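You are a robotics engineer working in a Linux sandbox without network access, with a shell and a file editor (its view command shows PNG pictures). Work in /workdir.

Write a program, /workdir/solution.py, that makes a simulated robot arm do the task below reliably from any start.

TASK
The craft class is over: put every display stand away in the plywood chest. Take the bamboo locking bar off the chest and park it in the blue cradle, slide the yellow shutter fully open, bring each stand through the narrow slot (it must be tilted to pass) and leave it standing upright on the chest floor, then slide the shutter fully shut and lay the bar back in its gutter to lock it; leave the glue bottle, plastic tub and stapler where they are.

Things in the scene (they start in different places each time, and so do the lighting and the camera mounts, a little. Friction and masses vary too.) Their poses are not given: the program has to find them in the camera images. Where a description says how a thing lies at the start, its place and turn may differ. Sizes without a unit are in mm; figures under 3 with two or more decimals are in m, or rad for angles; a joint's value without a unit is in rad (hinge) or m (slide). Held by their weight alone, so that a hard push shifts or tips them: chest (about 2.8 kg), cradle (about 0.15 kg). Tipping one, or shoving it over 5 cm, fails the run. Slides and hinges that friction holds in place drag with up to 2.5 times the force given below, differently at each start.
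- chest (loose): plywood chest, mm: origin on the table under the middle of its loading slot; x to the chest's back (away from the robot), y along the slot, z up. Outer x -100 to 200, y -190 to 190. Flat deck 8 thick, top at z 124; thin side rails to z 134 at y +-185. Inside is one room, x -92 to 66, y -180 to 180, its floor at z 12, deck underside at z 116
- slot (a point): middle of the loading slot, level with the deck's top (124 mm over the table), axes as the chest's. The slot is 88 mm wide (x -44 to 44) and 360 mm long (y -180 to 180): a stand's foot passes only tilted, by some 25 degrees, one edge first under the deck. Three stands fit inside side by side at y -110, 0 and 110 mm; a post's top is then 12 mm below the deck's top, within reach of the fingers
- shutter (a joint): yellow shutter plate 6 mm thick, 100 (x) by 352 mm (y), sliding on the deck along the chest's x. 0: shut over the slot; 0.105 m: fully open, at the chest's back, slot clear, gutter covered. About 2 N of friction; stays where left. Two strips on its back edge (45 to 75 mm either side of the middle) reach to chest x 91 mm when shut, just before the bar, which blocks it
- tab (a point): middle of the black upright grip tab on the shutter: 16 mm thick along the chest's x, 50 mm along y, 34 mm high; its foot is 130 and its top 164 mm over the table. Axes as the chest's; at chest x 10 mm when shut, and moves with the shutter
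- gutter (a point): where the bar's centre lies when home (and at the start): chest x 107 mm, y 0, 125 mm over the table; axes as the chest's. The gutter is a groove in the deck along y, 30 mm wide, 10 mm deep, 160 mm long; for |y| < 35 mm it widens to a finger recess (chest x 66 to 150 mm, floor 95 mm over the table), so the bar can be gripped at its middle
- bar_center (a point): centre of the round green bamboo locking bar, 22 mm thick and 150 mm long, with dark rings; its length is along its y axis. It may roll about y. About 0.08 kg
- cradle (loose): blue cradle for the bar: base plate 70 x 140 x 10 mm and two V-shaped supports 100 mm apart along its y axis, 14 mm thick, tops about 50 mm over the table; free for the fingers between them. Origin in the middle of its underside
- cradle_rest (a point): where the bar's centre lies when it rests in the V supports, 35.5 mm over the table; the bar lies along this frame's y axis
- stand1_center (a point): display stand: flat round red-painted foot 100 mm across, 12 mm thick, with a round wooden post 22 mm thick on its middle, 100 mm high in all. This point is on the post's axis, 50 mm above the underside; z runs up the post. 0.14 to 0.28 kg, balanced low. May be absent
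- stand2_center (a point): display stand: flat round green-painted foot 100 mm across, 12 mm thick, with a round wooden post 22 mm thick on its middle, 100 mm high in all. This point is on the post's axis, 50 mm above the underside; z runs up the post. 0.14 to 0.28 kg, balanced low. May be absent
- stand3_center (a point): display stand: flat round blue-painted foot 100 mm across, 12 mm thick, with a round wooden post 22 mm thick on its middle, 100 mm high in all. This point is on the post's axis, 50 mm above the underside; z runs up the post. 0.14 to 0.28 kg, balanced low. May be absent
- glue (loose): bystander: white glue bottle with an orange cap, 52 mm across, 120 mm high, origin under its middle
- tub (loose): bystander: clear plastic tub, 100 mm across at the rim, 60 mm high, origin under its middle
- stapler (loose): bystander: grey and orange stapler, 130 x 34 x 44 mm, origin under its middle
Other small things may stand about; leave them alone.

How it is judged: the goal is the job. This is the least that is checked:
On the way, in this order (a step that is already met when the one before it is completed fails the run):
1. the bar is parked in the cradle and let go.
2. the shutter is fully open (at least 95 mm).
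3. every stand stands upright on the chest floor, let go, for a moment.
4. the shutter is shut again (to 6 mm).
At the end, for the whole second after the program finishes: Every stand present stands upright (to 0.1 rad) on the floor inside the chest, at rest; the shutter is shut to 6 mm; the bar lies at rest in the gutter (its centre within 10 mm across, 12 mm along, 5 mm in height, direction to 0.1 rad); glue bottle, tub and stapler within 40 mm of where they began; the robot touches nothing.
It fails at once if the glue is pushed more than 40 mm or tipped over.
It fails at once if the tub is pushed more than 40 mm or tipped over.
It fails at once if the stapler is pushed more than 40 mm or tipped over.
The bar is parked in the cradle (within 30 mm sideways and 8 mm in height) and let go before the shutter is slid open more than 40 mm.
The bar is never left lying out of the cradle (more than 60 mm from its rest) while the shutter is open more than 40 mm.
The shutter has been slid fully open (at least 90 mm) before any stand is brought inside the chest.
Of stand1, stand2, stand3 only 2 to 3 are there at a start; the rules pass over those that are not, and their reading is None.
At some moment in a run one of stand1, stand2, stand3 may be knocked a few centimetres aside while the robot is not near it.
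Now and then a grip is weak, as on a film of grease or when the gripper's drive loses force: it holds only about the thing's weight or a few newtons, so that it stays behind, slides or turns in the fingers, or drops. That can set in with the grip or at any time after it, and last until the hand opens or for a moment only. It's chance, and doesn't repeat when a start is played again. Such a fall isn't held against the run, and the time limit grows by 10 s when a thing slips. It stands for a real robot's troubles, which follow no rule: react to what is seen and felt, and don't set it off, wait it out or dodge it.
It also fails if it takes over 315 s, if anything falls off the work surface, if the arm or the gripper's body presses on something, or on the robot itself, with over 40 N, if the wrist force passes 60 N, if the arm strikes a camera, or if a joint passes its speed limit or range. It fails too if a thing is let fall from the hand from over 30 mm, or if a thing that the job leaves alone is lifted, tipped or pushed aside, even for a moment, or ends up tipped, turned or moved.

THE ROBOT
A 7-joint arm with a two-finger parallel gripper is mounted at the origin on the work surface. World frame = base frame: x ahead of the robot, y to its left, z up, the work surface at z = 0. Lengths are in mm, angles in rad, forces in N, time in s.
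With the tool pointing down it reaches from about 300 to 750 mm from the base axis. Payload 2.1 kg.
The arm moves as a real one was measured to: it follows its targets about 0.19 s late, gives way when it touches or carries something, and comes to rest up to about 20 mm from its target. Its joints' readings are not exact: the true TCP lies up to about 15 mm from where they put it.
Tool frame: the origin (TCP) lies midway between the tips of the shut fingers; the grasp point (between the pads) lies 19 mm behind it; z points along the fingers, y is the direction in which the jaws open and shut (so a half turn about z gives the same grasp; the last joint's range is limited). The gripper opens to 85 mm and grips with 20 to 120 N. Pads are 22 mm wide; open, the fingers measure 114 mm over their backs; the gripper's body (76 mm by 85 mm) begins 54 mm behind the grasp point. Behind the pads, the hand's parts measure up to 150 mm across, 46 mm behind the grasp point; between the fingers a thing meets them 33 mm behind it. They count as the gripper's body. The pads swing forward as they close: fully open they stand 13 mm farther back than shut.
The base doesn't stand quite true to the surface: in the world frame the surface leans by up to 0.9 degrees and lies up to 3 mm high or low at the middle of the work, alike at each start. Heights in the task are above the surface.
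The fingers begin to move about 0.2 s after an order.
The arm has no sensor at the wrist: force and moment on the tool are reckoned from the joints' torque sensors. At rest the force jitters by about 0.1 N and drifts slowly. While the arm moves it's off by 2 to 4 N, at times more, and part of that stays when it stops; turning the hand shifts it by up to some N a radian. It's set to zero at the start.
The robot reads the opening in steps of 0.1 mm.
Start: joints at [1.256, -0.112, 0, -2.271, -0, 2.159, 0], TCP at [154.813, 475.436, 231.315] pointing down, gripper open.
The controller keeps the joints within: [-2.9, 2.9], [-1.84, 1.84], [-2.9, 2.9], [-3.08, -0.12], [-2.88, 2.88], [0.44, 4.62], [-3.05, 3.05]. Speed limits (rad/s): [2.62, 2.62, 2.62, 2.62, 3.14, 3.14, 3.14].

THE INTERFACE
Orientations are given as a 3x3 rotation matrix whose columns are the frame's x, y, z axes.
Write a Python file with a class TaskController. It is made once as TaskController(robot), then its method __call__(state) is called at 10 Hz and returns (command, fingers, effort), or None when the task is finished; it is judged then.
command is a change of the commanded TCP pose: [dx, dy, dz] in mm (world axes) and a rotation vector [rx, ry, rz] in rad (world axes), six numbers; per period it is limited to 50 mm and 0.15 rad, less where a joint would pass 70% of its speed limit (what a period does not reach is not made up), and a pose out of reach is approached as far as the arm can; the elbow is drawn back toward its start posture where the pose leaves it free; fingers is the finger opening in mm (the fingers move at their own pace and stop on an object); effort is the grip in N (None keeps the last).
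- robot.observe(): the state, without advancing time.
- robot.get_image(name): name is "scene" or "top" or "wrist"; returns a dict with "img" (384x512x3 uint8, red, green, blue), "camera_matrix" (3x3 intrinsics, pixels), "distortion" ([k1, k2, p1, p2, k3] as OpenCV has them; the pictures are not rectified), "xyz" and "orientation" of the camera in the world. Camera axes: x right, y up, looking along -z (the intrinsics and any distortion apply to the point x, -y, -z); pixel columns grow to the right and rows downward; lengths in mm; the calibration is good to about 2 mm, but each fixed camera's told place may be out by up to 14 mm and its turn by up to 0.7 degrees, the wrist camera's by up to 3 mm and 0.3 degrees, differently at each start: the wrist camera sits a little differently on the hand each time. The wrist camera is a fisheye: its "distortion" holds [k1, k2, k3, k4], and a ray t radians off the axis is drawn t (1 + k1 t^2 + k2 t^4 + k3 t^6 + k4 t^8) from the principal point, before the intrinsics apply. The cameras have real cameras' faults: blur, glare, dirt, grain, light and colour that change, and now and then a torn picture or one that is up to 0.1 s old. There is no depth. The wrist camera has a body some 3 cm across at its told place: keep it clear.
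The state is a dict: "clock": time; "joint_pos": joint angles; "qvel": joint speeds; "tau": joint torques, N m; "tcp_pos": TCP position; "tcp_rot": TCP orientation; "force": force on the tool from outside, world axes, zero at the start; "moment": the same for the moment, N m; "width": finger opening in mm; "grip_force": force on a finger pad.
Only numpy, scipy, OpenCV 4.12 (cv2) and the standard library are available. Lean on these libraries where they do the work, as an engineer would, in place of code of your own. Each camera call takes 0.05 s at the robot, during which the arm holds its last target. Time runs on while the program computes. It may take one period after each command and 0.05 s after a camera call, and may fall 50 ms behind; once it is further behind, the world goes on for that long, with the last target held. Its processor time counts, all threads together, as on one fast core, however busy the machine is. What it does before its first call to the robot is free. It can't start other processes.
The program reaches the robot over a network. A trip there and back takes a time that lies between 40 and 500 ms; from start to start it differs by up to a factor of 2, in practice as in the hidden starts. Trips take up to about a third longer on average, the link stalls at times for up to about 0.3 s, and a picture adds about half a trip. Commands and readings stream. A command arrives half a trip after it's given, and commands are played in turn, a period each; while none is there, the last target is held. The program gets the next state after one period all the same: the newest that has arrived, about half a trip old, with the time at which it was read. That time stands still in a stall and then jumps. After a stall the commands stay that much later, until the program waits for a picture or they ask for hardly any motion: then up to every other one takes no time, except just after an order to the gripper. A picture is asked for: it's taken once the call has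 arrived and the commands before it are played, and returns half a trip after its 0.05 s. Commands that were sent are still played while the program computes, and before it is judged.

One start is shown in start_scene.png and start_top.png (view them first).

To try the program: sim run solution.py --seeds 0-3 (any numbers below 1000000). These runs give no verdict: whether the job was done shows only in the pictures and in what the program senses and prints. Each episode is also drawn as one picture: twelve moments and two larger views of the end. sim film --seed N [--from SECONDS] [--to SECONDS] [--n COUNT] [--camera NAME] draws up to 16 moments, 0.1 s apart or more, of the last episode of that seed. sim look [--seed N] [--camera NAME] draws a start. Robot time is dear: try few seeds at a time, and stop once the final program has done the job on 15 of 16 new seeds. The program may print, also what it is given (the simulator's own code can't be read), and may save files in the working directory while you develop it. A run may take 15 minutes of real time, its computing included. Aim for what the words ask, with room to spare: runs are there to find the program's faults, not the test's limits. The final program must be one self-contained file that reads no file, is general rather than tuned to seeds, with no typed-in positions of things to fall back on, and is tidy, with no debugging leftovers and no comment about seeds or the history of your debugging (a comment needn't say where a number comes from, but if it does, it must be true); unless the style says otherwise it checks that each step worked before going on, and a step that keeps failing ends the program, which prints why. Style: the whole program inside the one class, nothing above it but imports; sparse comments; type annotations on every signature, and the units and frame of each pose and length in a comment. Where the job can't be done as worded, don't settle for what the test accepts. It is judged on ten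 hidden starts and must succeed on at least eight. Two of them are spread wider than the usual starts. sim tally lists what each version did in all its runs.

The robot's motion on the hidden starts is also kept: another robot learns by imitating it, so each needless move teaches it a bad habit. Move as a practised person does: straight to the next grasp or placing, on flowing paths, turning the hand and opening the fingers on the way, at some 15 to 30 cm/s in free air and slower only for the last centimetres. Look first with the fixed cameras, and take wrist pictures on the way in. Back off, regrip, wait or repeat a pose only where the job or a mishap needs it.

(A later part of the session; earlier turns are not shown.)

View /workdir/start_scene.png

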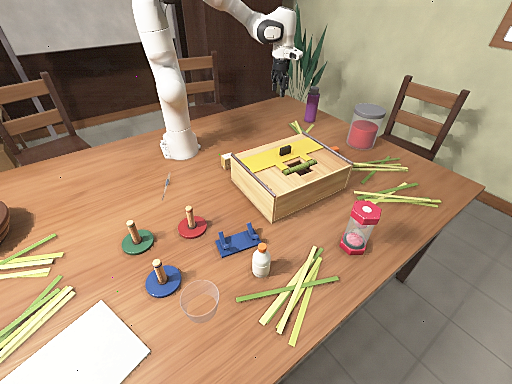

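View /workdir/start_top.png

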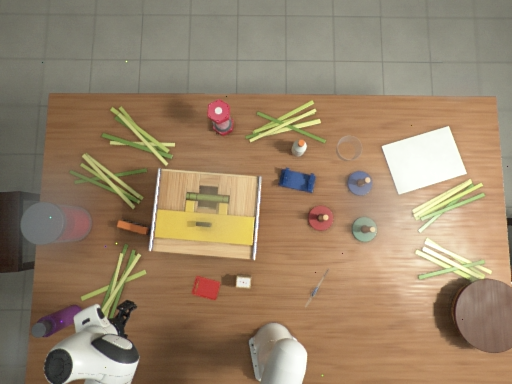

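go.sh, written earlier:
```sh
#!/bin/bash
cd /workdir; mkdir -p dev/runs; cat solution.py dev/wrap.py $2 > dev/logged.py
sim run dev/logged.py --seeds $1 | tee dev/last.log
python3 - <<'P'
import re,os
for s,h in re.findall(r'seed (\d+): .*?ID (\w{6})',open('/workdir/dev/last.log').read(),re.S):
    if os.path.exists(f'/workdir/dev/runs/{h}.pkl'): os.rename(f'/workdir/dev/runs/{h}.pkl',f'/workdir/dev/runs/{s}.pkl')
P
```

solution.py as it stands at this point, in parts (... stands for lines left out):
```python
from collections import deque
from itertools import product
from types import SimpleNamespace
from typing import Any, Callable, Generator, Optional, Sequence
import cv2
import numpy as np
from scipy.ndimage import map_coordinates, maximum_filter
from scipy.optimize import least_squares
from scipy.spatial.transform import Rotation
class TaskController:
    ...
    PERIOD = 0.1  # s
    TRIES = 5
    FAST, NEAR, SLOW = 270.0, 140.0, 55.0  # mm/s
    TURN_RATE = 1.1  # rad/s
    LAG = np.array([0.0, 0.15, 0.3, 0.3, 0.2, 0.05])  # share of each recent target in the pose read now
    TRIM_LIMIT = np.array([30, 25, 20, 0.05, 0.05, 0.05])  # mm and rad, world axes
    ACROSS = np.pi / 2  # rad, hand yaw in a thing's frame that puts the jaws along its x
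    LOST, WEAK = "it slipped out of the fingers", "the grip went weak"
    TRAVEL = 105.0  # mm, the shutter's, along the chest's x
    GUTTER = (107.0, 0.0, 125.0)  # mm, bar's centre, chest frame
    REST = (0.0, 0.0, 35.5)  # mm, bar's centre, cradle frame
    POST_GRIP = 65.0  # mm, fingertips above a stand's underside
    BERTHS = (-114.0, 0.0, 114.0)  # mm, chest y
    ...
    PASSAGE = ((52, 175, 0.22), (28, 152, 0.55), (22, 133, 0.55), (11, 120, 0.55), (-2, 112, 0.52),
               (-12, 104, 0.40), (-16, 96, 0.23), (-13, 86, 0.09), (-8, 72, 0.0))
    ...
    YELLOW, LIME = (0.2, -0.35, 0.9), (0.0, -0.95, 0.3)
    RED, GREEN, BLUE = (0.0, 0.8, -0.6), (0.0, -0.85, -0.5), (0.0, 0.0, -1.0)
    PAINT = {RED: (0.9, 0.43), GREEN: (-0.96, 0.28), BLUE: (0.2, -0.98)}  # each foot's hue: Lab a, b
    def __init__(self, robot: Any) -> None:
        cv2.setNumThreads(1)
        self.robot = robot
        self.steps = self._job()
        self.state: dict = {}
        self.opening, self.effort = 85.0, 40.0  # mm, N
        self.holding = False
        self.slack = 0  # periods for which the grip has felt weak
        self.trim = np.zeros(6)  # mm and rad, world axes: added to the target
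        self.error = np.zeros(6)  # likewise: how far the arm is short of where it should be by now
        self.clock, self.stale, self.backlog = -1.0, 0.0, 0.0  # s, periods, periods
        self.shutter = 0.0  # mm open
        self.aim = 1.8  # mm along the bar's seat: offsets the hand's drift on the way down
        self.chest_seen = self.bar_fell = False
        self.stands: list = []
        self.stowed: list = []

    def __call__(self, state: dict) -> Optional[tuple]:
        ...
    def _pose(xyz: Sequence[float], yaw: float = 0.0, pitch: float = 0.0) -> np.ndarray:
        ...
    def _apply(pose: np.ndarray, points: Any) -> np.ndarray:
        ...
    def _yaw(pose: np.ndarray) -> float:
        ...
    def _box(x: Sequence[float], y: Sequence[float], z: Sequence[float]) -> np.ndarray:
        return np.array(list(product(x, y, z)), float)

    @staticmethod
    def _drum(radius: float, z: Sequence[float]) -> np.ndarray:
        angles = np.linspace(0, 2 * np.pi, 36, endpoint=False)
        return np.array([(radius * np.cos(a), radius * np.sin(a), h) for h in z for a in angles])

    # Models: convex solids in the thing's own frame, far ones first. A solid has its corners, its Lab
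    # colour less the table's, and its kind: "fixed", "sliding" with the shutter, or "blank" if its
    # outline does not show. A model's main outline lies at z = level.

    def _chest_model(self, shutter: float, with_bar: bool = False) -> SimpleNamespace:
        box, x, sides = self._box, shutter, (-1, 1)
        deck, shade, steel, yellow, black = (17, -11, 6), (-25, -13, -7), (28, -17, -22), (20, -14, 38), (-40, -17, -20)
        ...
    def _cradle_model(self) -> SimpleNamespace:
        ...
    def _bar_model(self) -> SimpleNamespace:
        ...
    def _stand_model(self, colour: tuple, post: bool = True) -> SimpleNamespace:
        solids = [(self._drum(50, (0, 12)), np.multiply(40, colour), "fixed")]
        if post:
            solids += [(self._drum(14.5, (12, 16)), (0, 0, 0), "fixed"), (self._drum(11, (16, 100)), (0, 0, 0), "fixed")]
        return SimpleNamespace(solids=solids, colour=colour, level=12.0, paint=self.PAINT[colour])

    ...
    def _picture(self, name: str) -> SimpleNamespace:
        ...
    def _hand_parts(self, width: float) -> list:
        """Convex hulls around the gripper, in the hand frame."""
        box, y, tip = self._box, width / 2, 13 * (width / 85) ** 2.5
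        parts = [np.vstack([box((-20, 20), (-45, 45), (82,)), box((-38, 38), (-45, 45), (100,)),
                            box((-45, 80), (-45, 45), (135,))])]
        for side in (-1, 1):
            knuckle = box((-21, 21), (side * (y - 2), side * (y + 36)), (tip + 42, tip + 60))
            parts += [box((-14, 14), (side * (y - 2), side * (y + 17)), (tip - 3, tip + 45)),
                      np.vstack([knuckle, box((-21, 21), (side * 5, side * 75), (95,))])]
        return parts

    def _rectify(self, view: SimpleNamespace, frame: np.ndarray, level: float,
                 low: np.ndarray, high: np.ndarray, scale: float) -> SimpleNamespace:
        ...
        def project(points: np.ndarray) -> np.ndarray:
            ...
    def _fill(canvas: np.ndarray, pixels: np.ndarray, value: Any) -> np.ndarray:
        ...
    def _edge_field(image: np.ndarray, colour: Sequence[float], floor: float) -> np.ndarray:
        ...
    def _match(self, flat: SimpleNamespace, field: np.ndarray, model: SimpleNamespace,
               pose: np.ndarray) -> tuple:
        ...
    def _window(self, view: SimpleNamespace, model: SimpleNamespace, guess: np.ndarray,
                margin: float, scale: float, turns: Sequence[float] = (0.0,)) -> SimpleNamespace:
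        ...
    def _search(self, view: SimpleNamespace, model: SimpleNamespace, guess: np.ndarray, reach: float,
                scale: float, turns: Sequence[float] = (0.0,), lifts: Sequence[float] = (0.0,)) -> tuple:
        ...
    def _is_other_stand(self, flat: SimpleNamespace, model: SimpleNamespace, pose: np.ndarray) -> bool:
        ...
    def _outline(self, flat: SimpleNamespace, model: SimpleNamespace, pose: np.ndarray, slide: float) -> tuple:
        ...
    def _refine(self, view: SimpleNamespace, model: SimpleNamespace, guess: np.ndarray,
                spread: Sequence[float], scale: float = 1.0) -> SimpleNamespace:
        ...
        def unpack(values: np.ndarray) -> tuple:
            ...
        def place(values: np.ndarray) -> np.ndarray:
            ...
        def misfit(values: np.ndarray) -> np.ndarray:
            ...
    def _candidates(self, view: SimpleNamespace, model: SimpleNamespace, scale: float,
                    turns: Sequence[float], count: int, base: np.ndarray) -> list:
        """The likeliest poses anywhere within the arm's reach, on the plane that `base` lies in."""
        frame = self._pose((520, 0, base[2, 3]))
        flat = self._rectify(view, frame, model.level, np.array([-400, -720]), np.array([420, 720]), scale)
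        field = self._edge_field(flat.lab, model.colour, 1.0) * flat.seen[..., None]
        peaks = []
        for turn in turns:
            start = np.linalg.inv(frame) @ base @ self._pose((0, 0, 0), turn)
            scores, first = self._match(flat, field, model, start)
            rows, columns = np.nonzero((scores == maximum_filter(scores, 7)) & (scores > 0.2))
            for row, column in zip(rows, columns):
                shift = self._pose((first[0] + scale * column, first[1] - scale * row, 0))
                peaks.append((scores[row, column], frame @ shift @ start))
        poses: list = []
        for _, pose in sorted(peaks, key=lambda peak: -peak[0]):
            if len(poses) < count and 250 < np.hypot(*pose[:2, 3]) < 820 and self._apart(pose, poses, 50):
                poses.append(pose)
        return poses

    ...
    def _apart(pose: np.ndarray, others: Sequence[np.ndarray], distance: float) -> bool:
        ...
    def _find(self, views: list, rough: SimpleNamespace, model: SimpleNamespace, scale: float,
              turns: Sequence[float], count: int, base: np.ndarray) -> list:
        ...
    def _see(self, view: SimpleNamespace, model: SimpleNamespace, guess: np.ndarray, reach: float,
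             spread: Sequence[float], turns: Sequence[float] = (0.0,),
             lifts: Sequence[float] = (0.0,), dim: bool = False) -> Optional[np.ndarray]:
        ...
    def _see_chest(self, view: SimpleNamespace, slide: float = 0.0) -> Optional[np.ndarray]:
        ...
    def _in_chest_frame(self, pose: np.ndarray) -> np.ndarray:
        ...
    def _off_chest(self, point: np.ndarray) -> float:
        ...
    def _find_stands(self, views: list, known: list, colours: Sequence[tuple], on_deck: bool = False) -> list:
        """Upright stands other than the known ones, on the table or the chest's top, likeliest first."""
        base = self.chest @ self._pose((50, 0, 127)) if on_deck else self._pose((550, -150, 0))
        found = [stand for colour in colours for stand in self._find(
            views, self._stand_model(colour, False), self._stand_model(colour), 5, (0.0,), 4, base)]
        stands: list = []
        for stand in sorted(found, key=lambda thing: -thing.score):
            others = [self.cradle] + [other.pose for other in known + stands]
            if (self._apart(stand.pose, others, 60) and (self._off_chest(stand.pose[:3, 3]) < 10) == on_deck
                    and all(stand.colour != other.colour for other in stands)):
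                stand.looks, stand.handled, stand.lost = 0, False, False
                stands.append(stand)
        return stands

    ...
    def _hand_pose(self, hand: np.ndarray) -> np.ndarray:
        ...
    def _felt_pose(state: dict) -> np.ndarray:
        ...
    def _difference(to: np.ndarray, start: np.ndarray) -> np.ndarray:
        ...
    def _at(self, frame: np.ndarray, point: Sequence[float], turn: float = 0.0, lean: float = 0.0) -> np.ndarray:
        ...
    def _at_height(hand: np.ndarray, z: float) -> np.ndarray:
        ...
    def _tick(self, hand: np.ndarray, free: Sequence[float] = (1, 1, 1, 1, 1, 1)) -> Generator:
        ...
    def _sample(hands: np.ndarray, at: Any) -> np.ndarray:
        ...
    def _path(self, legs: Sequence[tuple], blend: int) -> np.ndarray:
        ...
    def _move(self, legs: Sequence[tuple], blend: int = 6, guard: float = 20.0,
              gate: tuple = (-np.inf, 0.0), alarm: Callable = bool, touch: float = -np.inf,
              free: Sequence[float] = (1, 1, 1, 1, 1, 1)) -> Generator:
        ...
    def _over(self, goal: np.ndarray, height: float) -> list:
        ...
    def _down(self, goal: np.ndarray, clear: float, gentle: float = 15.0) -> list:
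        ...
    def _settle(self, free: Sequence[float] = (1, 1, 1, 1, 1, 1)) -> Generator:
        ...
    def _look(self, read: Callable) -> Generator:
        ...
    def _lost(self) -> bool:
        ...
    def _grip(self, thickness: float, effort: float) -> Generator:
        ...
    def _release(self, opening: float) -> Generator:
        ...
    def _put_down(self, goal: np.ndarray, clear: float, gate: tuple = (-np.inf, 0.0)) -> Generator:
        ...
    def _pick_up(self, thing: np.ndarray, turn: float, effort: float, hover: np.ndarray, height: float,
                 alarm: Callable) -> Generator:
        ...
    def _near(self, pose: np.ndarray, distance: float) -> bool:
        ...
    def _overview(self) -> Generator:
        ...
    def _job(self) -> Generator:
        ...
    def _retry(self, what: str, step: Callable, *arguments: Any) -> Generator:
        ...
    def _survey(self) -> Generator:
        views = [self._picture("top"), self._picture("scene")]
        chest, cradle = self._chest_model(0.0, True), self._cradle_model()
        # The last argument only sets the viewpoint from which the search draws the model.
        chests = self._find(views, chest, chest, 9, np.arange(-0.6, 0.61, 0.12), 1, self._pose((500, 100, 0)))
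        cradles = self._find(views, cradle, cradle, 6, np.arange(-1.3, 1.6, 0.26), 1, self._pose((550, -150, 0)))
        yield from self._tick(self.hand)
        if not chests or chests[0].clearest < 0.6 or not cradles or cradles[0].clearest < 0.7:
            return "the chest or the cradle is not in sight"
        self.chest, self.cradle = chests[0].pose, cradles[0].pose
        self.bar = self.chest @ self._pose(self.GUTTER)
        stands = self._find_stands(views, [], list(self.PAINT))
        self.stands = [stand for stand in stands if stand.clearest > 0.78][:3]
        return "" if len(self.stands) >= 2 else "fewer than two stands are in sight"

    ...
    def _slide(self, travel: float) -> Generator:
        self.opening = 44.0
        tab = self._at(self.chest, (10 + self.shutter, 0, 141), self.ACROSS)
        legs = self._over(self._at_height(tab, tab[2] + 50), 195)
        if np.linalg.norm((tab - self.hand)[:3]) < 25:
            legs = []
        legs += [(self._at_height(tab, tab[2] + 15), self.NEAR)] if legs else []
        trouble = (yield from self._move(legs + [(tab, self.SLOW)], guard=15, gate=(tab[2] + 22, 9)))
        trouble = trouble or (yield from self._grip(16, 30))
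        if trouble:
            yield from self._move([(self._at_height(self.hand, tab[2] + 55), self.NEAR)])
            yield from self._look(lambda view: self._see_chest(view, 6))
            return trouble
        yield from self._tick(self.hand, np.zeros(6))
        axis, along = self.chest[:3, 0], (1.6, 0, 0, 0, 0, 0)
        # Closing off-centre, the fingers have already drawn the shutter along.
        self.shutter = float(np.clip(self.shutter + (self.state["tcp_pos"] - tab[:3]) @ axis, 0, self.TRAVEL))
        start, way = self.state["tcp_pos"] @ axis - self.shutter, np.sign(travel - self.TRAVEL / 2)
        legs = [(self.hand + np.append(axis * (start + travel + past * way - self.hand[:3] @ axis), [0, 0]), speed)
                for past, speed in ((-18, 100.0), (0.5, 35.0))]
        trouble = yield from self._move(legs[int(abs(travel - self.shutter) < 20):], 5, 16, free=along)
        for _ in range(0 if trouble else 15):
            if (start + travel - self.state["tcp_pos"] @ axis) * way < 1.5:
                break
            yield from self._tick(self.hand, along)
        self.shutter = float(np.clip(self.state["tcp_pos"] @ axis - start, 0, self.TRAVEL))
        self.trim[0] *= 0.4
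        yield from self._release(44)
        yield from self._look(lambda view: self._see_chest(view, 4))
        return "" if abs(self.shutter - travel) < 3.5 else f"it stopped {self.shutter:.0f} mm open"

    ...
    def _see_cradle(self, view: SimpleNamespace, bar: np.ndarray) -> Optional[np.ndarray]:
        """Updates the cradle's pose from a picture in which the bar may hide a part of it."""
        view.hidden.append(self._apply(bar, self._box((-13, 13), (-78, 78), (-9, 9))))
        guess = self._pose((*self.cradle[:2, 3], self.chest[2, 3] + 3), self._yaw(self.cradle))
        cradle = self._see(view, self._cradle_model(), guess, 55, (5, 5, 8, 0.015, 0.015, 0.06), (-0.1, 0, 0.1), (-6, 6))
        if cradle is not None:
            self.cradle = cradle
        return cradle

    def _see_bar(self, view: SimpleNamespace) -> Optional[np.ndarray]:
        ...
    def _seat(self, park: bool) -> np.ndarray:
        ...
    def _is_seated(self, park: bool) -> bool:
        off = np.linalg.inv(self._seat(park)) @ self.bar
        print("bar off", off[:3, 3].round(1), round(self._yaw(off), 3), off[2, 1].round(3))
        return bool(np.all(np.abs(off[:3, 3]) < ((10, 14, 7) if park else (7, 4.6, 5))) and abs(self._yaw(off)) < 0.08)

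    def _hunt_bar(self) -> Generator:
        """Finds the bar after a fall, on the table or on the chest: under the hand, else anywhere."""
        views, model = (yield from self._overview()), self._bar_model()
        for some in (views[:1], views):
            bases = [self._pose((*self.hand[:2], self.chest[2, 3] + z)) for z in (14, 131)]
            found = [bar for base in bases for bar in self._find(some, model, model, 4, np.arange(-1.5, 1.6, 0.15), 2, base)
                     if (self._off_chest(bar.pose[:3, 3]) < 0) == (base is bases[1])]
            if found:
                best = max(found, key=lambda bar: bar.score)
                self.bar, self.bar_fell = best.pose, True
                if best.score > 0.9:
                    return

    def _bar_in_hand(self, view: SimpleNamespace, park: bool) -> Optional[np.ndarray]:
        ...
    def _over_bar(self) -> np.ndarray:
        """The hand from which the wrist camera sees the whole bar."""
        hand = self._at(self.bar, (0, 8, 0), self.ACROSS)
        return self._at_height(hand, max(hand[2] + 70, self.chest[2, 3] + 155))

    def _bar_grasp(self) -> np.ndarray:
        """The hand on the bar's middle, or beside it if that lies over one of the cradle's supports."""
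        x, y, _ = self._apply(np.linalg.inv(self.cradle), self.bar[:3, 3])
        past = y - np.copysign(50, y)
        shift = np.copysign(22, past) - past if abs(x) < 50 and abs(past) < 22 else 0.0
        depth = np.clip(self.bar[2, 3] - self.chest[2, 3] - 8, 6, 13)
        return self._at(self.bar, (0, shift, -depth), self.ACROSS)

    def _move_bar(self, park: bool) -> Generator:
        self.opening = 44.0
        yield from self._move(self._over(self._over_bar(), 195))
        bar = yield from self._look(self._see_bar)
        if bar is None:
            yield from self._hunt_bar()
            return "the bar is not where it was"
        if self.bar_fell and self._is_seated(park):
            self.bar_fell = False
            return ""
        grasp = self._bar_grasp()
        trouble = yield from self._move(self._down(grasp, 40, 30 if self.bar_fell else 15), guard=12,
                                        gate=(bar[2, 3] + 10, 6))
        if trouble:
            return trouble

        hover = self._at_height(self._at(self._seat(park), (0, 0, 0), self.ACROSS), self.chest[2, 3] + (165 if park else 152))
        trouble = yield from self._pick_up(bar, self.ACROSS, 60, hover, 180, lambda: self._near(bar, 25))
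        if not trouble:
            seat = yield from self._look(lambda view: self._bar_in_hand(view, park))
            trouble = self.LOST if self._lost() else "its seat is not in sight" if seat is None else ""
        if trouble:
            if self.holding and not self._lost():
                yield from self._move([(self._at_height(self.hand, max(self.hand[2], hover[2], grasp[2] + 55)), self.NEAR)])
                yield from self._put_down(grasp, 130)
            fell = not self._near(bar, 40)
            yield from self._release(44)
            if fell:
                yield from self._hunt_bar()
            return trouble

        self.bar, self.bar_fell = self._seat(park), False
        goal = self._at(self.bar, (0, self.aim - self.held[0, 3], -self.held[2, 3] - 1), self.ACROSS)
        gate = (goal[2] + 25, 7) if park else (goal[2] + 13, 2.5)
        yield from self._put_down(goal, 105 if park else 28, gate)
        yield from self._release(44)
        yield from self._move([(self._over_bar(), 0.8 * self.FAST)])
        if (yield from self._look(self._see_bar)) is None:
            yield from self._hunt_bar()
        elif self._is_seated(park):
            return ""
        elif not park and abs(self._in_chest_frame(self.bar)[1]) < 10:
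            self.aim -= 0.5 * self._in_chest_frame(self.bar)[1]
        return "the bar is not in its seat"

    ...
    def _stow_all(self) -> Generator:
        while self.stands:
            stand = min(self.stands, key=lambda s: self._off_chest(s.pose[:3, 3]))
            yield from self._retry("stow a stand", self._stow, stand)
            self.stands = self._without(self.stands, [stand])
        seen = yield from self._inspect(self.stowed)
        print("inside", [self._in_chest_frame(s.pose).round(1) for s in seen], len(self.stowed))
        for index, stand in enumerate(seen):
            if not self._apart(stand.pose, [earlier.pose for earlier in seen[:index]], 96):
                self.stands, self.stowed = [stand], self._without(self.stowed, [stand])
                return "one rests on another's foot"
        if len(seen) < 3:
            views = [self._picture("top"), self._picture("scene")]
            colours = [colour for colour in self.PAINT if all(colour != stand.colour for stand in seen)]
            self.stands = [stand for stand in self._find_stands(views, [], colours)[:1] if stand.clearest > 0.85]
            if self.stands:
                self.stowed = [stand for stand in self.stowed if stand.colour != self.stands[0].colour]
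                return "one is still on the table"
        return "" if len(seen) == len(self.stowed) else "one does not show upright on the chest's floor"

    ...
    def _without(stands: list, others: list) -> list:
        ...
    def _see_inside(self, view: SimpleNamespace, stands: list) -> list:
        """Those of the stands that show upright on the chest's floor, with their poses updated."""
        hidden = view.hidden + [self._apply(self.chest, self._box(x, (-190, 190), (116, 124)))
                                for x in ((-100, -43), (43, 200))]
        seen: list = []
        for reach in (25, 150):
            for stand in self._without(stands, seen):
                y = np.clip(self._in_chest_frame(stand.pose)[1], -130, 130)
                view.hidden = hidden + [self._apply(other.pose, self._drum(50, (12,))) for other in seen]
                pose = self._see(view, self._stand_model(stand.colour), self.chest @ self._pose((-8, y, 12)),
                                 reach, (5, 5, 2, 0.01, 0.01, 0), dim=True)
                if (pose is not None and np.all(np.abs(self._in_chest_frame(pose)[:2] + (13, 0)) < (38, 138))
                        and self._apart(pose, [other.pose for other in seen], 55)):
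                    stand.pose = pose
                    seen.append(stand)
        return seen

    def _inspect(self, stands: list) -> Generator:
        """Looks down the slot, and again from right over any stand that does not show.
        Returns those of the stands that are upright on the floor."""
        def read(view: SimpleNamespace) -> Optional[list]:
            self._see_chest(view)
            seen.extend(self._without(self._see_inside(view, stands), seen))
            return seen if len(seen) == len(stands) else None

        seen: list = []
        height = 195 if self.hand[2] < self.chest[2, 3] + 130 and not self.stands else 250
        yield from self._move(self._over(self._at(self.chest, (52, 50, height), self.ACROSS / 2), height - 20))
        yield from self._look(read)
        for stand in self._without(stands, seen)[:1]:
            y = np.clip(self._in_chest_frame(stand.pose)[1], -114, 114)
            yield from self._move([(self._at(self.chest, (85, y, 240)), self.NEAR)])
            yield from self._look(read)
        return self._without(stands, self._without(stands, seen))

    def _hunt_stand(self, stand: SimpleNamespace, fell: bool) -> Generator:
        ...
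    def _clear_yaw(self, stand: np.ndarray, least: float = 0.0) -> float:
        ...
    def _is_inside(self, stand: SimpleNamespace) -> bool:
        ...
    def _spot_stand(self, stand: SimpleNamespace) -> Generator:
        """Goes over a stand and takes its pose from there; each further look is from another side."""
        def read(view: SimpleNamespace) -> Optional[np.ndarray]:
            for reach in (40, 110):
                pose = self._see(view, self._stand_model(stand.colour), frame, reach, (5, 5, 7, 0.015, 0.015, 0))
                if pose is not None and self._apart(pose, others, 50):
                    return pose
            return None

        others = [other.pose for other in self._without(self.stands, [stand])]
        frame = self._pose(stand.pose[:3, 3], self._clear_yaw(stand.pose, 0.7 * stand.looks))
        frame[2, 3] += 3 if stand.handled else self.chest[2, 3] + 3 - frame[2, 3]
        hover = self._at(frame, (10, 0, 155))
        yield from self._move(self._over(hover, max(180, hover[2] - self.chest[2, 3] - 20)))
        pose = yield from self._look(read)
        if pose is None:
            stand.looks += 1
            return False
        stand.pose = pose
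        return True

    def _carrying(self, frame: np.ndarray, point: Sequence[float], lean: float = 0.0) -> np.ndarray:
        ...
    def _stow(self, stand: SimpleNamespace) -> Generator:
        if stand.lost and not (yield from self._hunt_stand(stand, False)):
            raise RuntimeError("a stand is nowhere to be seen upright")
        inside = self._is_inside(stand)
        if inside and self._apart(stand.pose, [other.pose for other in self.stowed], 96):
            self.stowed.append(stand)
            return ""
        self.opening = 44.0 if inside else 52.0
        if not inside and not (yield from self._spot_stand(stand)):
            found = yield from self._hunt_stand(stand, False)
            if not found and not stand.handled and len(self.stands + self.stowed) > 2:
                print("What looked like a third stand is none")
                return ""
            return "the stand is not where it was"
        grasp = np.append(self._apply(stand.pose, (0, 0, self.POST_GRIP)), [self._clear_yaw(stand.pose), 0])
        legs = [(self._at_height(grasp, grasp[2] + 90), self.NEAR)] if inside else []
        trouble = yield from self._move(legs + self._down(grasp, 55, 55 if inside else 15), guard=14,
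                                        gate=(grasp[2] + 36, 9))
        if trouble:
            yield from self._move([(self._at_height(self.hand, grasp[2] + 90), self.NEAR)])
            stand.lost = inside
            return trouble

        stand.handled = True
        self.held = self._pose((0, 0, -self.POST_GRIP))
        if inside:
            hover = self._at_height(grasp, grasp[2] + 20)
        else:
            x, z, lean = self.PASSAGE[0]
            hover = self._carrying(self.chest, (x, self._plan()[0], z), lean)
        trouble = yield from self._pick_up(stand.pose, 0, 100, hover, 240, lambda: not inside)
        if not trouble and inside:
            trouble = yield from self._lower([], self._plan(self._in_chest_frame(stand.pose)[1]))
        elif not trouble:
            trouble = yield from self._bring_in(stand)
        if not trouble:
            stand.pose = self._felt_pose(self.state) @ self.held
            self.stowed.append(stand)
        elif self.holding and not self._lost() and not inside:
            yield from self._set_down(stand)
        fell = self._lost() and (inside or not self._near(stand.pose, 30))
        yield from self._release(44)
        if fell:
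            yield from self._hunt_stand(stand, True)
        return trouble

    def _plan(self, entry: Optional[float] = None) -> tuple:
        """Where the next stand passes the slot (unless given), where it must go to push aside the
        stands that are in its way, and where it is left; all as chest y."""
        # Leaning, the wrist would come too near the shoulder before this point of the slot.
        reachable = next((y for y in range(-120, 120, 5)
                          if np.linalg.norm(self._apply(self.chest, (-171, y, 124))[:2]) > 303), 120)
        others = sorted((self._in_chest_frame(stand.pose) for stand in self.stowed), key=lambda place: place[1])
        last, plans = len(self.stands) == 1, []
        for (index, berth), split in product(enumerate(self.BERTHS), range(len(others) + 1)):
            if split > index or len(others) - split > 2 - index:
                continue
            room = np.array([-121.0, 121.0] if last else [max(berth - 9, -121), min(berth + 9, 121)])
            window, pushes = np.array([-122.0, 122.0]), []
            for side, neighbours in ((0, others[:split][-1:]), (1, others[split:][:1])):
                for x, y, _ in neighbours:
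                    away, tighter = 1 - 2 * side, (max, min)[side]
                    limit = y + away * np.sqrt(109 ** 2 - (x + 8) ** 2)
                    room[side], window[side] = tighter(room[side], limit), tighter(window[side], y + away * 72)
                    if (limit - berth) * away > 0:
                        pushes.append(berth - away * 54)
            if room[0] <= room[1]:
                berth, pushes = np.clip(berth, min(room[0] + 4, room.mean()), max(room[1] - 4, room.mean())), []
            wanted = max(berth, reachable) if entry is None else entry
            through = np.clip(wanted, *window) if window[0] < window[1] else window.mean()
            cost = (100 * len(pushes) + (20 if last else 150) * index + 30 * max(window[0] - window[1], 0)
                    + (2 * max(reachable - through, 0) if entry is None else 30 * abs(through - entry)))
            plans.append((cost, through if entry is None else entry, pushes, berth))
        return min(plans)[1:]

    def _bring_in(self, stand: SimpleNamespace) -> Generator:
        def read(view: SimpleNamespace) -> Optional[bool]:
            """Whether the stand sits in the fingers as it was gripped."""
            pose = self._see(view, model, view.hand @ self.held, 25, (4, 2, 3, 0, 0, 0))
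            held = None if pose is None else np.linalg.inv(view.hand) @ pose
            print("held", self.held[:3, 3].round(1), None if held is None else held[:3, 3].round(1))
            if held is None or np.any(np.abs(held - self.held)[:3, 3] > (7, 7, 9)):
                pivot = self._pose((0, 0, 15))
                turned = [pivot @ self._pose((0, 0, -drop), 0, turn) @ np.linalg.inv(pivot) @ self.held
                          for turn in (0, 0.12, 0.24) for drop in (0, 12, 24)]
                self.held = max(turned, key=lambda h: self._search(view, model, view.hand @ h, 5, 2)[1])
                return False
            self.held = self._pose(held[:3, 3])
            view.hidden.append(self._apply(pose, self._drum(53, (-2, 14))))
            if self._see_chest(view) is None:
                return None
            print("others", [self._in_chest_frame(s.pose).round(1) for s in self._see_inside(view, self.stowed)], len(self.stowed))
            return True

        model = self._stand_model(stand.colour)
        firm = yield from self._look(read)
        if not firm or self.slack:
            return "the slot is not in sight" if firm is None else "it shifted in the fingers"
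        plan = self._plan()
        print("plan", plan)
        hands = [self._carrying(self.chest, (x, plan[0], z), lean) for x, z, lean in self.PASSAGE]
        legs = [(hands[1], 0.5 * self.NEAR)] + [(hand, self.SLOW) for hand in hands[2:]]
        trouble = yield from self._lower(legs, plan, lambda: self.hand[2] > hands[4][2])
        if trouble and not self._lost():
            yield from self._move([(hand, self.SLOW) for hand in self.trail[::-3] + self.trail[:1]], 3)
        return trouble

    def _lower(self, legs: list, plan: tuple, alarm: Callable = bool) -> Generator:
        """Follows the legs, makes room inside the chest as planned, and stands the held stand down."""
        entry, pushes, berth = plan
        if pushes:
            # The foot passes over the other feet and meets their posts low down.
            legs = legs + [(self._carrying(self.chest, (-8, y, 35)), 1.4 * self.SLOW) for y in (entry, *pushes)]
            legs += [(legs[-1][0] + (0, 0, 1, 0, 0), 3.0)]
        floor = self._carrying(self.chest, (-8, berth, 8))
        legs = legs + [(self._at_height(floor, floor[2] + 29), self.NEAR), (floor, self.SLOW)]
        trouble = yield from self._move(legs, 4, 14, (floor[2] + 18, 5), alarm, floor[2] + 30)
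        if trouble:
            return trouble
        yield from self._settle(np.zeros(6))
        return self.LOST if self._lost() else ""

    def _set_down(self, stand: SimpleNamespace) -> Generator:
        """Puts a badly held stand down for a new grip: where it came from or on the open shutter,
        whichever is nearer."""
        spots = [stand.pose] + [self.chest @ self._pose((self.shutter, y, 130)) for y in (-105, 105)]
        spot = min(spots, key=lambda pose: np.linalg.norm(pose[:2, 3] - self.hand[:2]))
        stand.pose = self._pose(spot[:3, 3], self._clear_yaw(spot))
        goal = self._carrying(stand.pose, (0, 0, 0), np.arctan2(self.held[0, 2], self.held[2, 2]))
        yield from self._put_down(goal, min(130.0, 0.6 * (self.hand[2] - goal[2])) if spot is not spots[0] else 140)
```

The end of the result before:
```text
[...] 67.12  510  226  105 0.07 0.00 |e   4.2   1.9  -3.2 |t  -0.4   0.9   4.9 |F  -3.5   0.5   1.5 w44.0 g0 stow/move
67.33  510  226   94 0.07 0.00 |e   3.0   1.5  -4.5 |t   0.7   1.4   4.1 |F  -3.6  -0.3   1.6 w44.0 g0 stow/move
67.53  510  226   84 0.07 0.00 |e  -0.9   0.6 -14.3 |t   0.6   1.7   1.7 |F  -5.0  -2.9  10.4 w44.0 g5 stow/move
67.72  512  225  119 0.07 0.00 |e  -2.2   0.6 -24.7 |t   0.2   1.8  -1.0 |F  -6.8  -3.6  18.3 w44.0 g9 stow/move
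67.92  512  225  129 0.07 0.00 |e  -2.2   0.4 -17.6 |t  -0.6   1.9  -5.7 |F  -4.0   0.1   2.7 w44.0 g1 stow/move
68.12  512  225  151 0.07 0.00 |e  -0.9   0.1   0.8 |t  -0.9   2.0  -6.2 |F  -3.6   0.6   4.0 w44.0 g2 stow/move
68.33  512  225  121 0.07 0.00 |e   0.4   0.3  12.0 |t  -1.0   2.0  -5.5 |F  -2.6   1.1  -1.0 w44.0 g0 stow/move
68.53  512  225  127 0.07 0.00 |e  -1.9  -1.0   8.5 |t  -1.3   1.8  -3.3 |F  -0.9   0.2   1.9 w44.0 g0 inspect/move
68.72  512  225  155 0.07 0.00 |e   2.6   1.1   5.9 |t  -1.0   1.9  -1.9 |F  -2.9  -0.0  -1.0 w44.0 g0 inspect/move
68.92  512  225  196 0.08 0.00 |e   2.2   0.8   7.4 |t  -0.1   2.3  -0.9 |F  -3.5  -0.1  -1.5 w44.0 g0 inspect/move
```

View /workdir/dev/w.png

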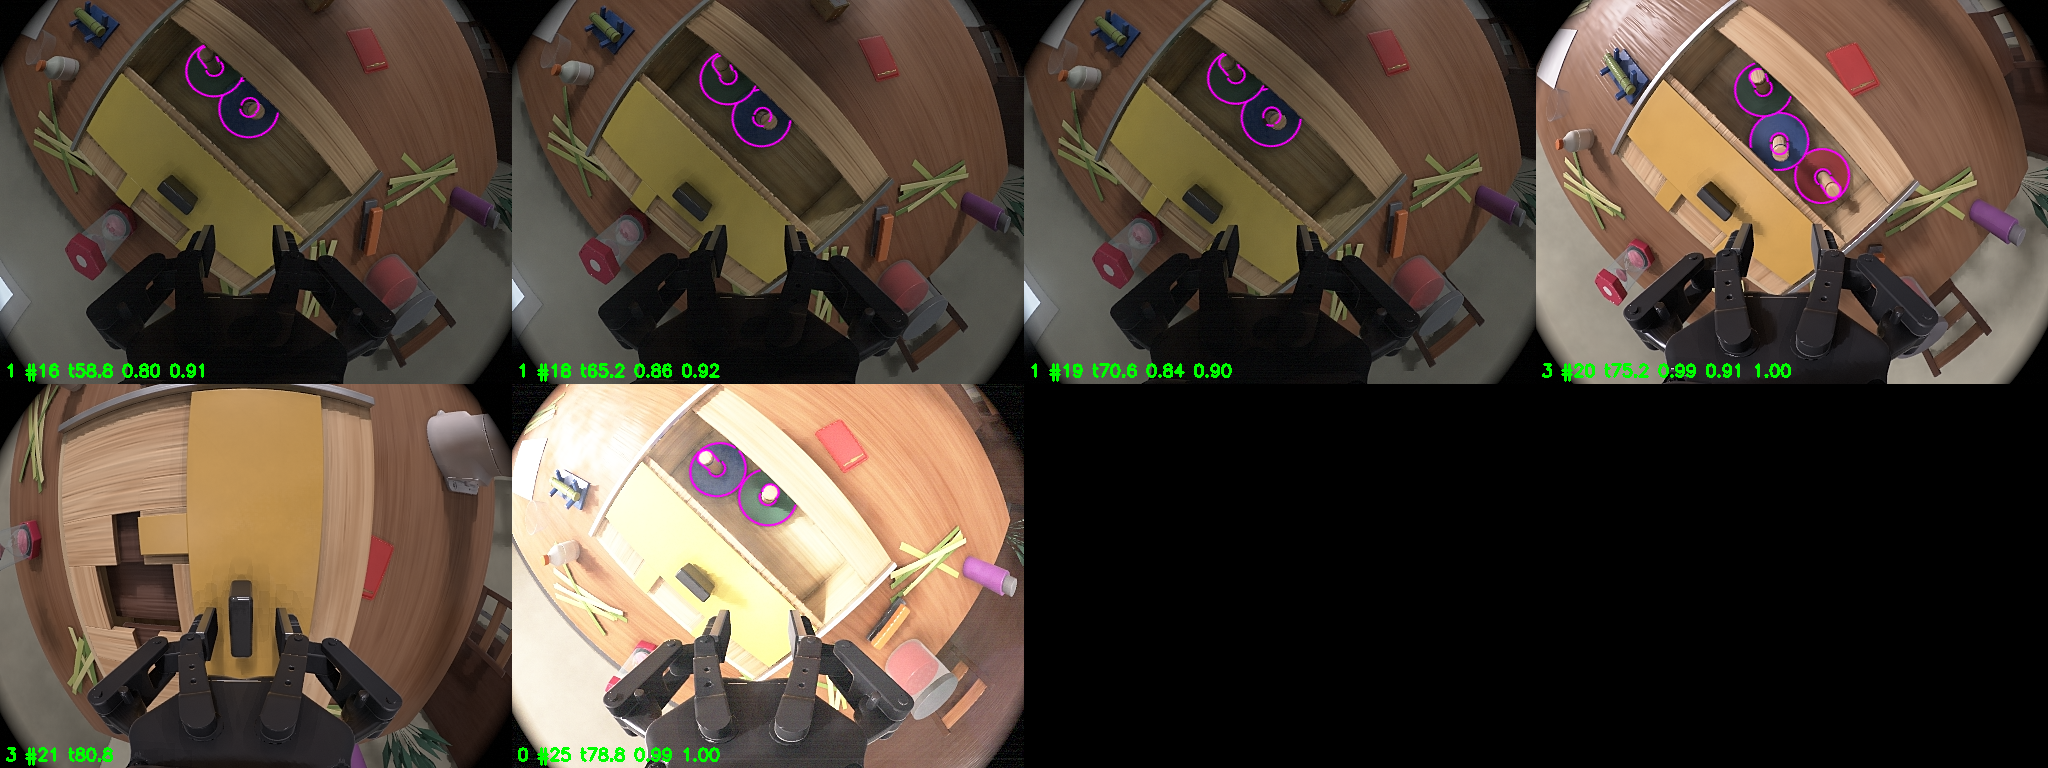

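```bash
cd /workdir; python3 - <<'E'
s=open('solution.py').read()
for a,b in [("if inside and self._apart(stand.pose, [other.pose for other in self.stowed], 96):","if inside and self._apart(stand.pose, [other.pose for other in self.stowed], 103):"),
("self.opening = 44.0 if inside else 52.0","self.opening = 64.0 if inside else 52.0")]:
    assert a in s; s=s.replace(a,b)
open('solution.py','w').write(s)
E
dev/go.sh 1,3 dev/inj.py 2>&1 | grep -v "held \[\|plan (\|others \[" | tail -90
```

```text
seed 1: ran (83.41 s, 5.67 s of it while the program computed)
  peaks (forces smoothed over 0.04 s; joint_speed as a share of its limit): {'wrist_N': 13.74, 'joint_speed': 0.6}
  printed:
    INJECT ('bar', -260, 999) 8.2 [  68. -273.  163.]
    11.5 s, trying to park the bar in the cradle: it slipped out of the fingers
    bar off [  0.3  41.1 -13. ] -0.023 -0.036
    bar off [ 0.1 -4.8 -1. ] -0.004 0.0
    INJECT ('stand', -200, 999) 38.5 [  35. -195.  234.]
    41.4 s, trying to stow a stand: it shifted in the fingers
    INJECT ('pass', 0, 215) 52.4 [ 17.   8. 212.]
    55.4 s, trying to stow a stand: the grip went weak
    inside [array([ -36.4, -108. ,    8.8]), array([-11. ,   3.9,  10.6])] 2
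    bar off [ 1.   0.3 -0.5] 0.001 -0.001
    ID 9f92a7
seed 3: ran (100.38 s, 4.68 s of it while the program computed)
  peaks (forces smoothed over 0.04 s; joint_speed as a share of its limit): {'wrist_N': 13.02, 'joint_speed': 0.42}
  printed:
    INJECT ('bar', -200, 999) 7.6 [ 129. -208.  164.]
    11.0 s, trying to park the bar in the cradle: it slipped out of the fingers
    bar off [ -0.4  24.1 -12.8] 0.001 -0.136
    bar off [ 0.1 -4.3 -0.2] -0.002 -0.003
    INJECT ('stand', -130, 999) 36.3 [  19. -121.  237.]
    39.5 s, trying to stow a stand: it shifted in the fingers
    INJECT ('pass', 0, 182) 51.8 [-29.  -6. 179.]
    54.9 s, trying to stow a stand: it slipped out of the fingers
    INJECT ('pass', 0, 160) 59.0 [18. 11. 83.]
    inside [array([ -43. , -133.2,    7.6]), array([-4.3, -5.9, 10.9]), array([ -4.6, 119.5,   9.6])] 3
    bar off [ 1.9  0.2 -0.7] 0.0 0.004
    ID 2013c2
seed 1 drawn, picture: /workdir/pics/film_64_1.png
seed 3 drawn, picture: /workdir/pics/film_64_3.png
2 run
```

View /workdir/pics/film_64_3.png

```bash
cd /workdir; awk 'length>120{print FILENAME":"FNR": "length}' solution.py; python3 -m pyflakes solution.py 2>&1 | head; python3 - <<'E'
import ast
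t=ast.parse(open('/workdir/solution.py').read())
src=open('/workdir/solution.py').read()
for n in ast.walk(t):
    if isinstance(n,ast.FunctionDef):
        args=[a for a in n.args.args+([n.args.vararg] if n.args.vararg else []) if a.arg!='self']
        if n.returns is None or any(a.annotation is None for a in args): print('ann',n.name)
        names={x.id for x in ast.walk(n) if isinstance(x,ast.Name) and isinstance(x.ctx,ast.Load)}
        st={x.id for x in ast.walk(n) if isinstance(x,ast.Name) and isinstance(x.ctx,ast.Store)}
        for a in args:
            if a.arg not in names: print('unused',n.name,a.arg)
        for v in st-names-{'_'}: print('unusedvar',n.name,v)
        if src.count(n.name)<2: print('uncalled',n.name)
E
```

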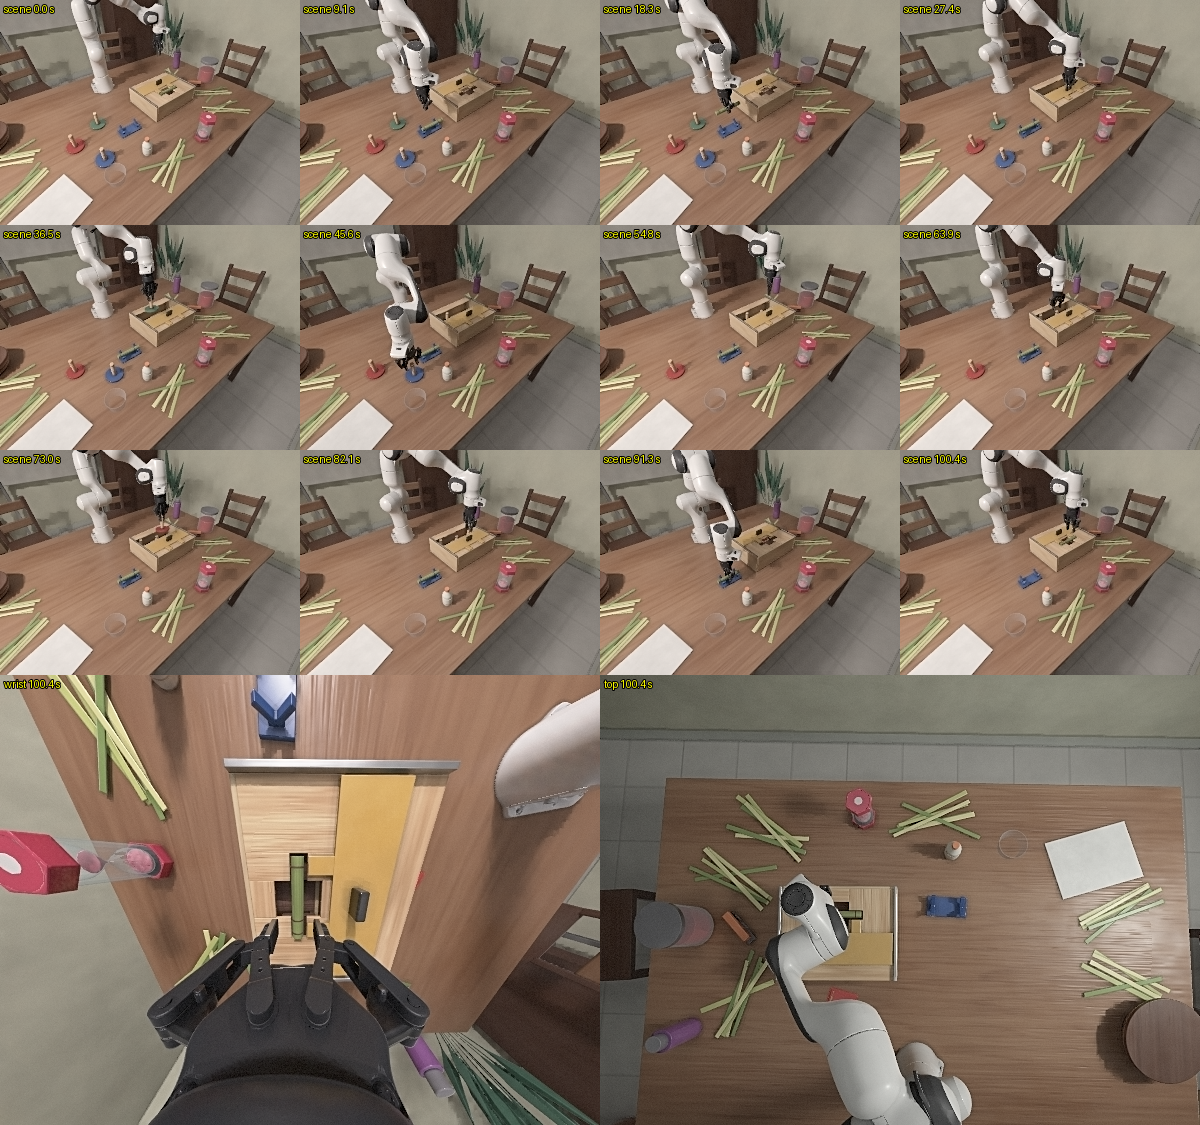

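```text
solution.py:131: 121
solution.py:682: 121
solution.py:718: 124
solution.py:765: 126
solution.py:772: 124
solution.py:1001: 131
uncalled __init__
uncalled __call__
```

```bash
cd /workdir; cp solution.py dev/old/before_tidy.py; python3 - <<'E'
s=open('solution.py').read()
R=[
('''        print("bar off", off[:3, 3].round(1), round(self._yaw(off), 3), off[2, 1].round(3))
''',''),
('''        print("inside", [self._in_chest_frame(s.pose).round(1) for s in seen], len(self.stowed))
''',''),
('''            print("held", self.held[:3, 3].round(1), None if held is None else held[:3, 3].round(1))
''',''),
('''            print("others", [self._in_chest_frame(s.pose).round(1) for s in self._see_inside(view, self.stowed)], len(self.stowed))
''','''            self._see_inside(view, self.stowed)
'''),
('''        print("plan", plan)
''',''),
('''        self.stands: list = []
        self.stowed: list = []
''','''        self.chest: np.ndarray  # poses, mm, world frame
        self.cradle: np.ndarray
        self.bar: np.ndarray
        self.held: np.ndarray  # pose of the thing in the fingers, mm, hand frame
        self.stands: list = []  # each with the pose of its underside, mm, world frame
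        self.stowed: list = []
'''),
('''            solids += [(self._drum(14.5, (12, 16)), (0, 0, 0), "fixed"), (self._drum(11, (16, 100)), (0, 0, 0), "fixed")]
''','''            solids += [(shape, (0, 0, 0), "fixed") for shape in (self._drum(14.5, (12, 16)), self._drum(11, (16, 100)))]
'''),
('''        cradle = self._see(view, self._cradle_model(), guess, 55, (5, 5, 8, 0.015, 0.015, 0.06), (-0.1, 0, 0.1), (-6, 6))
''','''        cradle = self._see(view, self._cradle_model(), guess, 55, (5, 5, 8, 0.015, 0.015, 0.06),
                           turns=(-0.1, 0, 0.1), lifts=(-6, 6))
'''),
('''        views, model = (yield from self._overview()), self._bar_model()
        for some in (views[:1], views):
            bases = [self._pose((*self.hand[:2], self.chest[2, 3] + z)) for z in (14, 131)]
            found = [bar for base in bases for bar in self._find(some, model, model, 4, np.arange(-1.5, 1.6, 0.15), 2, base)
''','''        views, model, turns = (yield from self._overview()), self._bar_model(), np.arange(-1.5, 1.6, 0.15)
        bases = [self._pose((*self.hand[:2], self.chest[2, 3] + z)) for z in (14, 131)]  # mm over the table
        for some in (views[:1], views):
            found = [bar for base in bases for bar in self._find(some, model, model, 4, turns, 2, base)
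'''),
('''        hover = self._at_height(self._at(self._seat(park), (0, 0, 0), self.ACROSS), self.chest[2, 3] + (165 if park else 152))
''','''        height = 165 if park else 152  # mm over the table
        hover = self._at_height(self._at(self._seat(park), (0, 0, 0), self.ACROSS), self.chest[2, 3] + height)
'''),
('''                yield from self._move([(self._at_height(self.hand, max(self.hand[2], hover[2], grasp[2] + 55)), self.NEAR)])
''','''                raised = self._at_height(self.hand, max(self.hand[2], hover[2], grasp[2] + 55))
                yield from self._move([(raised, self.NEAR)])
'''),
('''    # Models: convex solids in the thing's own frame, far ones first.''','''    # Models: convex solids in mm in the thing's own frame, far ones first.'''),
('''"""Convex hulls around the gripper, in the hand frame."""''','''"""Convex hulls around the gripper, in mm in the hand frame."""'''),
('''        frame = self._pose((520, 0, base[2, 3]))
''','''        frame = self._pose((520, 0, base[2, 3]))  # mm, world frame: middle of the area searched
'''),
('''        base = self.chest @ self._pose((50, 0, 127)) if on_deck''','''        # The viewpoint from which the search draws the model, in mm: chest frame, else world frame.
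        base = self.chest @ self._pose((50, 0, 127)) if on_deck'''),
('''# The last argument only sets the viewpoint from which the search draws the model.''','''# The last argument (mm, world frame) only sets the viewpoint from which the search draws the model.'''),
('''        tab = self._at(self.chest, (10 + self.shutter, 0, 141), self.ACROSS)
''','''        tab = self._at(self.chest, (10 + self.shutter, 0, 141), self.ACROSS)  # mm, chest frame
'''),
('''        legs = self._over(self._at_height(tab, tab[2] + 50), 195)
        if np.linalg.norm((tab - self.hand)[:3]) < 25:
            legs = []
        legs += [(self._at_height(tab, tab[2] + 15), self.NEAR)] if legs else []
        trouble = (yield from self._move(legs + [(tab, self.SLOW)], guard=15, gate=(tab[2] + 22, 9)))
''','''        legs = []
        if np.linalg.norm((tab - self.hand)[:3]) >= 25:
            legs = self._over(self._at_height(tab, tab[2] + 50), 195) + [(self._at_height(tab, tab[2] + 15), self.NEAR)]
        trouble = yield from self._move(legs + [(tab, self.SLOW)], guard=15, gate=(tab[2] + 22, 9))
'''),
('''        off = np.linalg.inv(self._seat(park)) @ self.bar
''','''        off = np.linalg.inv(self._seat(park)) @ self.bar  # mm, the seat's frame
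'''),
('''        hand = self._at(self.bar, (0, 8, 0), self.ACROSS)
''','''        hand = self._at(self.bar, (0, 8, 0), self.ACROSS)  # mm, bar frame
'''),
('''        return self._at(self.bar, (0, shift, -depth), self.ACROSS)
''','''        return self._at(self.bar, (0, shift, -depth), self.ACROSS)  # mm, bar frame
'''),
('''"""Those of the stands that show upright on the chest's floor, with their poses updated."""''',
 '''"""Those of the stands that show upright on the chest's floor, with their poses updated.
        Places are in mm in the chest frame."""'''),
('''        Returns those of the stands that are upright on the floor."""''','''        Returns those of the stands that are upright on the floor. Places are in mm in the chest frame."""'''),
('''        hover = self._at(frame, (10, 0, 155))
''','''        hover = self._at(frame, (10, 0, 155))  # mm, stand frame
'''),
('''and where it is left; all as chest y."""''','''and where it is left; all as chest y in mm."""'''),
('''        floor = self._carrying(self.chest, (-8, berth, 8))
''','''        floor = self._carrying(self.chest, (-8, berth, 8))  # mm, chest frame
'''),
('''self._pose((self.shutter, y, 130)) for y in (-105, 105)]
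''','''self._pose((self.shutter, y, 130)) for y in (-105, 105)]  # mm, chest frame
'''),
('''        if inside and self._apart(stand.pose, [other.pose for other in self.stowed], 103):
''','''        if inside and self._apart(stand.pose, [other.pose for other in self.stowed], 103):  # mm: the feet lie apart
'''),
('''    def _bring_in(self, stand: SimpleNamespace) -> Generator:
''','''    def _bring_in(self, stand: SimpleNamespace) -> Generator:
        """Checks the grip, the slot and the stowed stands from over the slot, then tilts the stand through."""
'''),
]
for a,b in R:
    assert s.count(a)==1,(s.count(a),a); s=s.replace(a,b)
open('solution.py','w').write(s)
E
awk 'length>120{print FNR": "length}' solution.py; grep -n "print(" solution.py; grep -n -A3 "# Models" solution.py; grep -n -i "seed\|debug" solution.py; python3 -c "import solution"
```

```text
72:            print(f"Stopped at {state['clock']:.1f} s: {reason}")
596:            print(f"{self.state['clock']:.1f} s: {trouble}, gripping anew")
630:            print(f"{self.state['clock']:.1f} s, trying to {what}: {trouble}")
927:                print("What looked like a third stand is none")
101:    # Models: convex solids in mm in the thing's own frame, far ones first. A solid has its corners, its Lab
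102-    # colour less the table's, and its kind: "fixed", "sliding" with the shutter, or "blank" if its
103-    # outline does not show. A model's main outline lies at z = level.
104-
```

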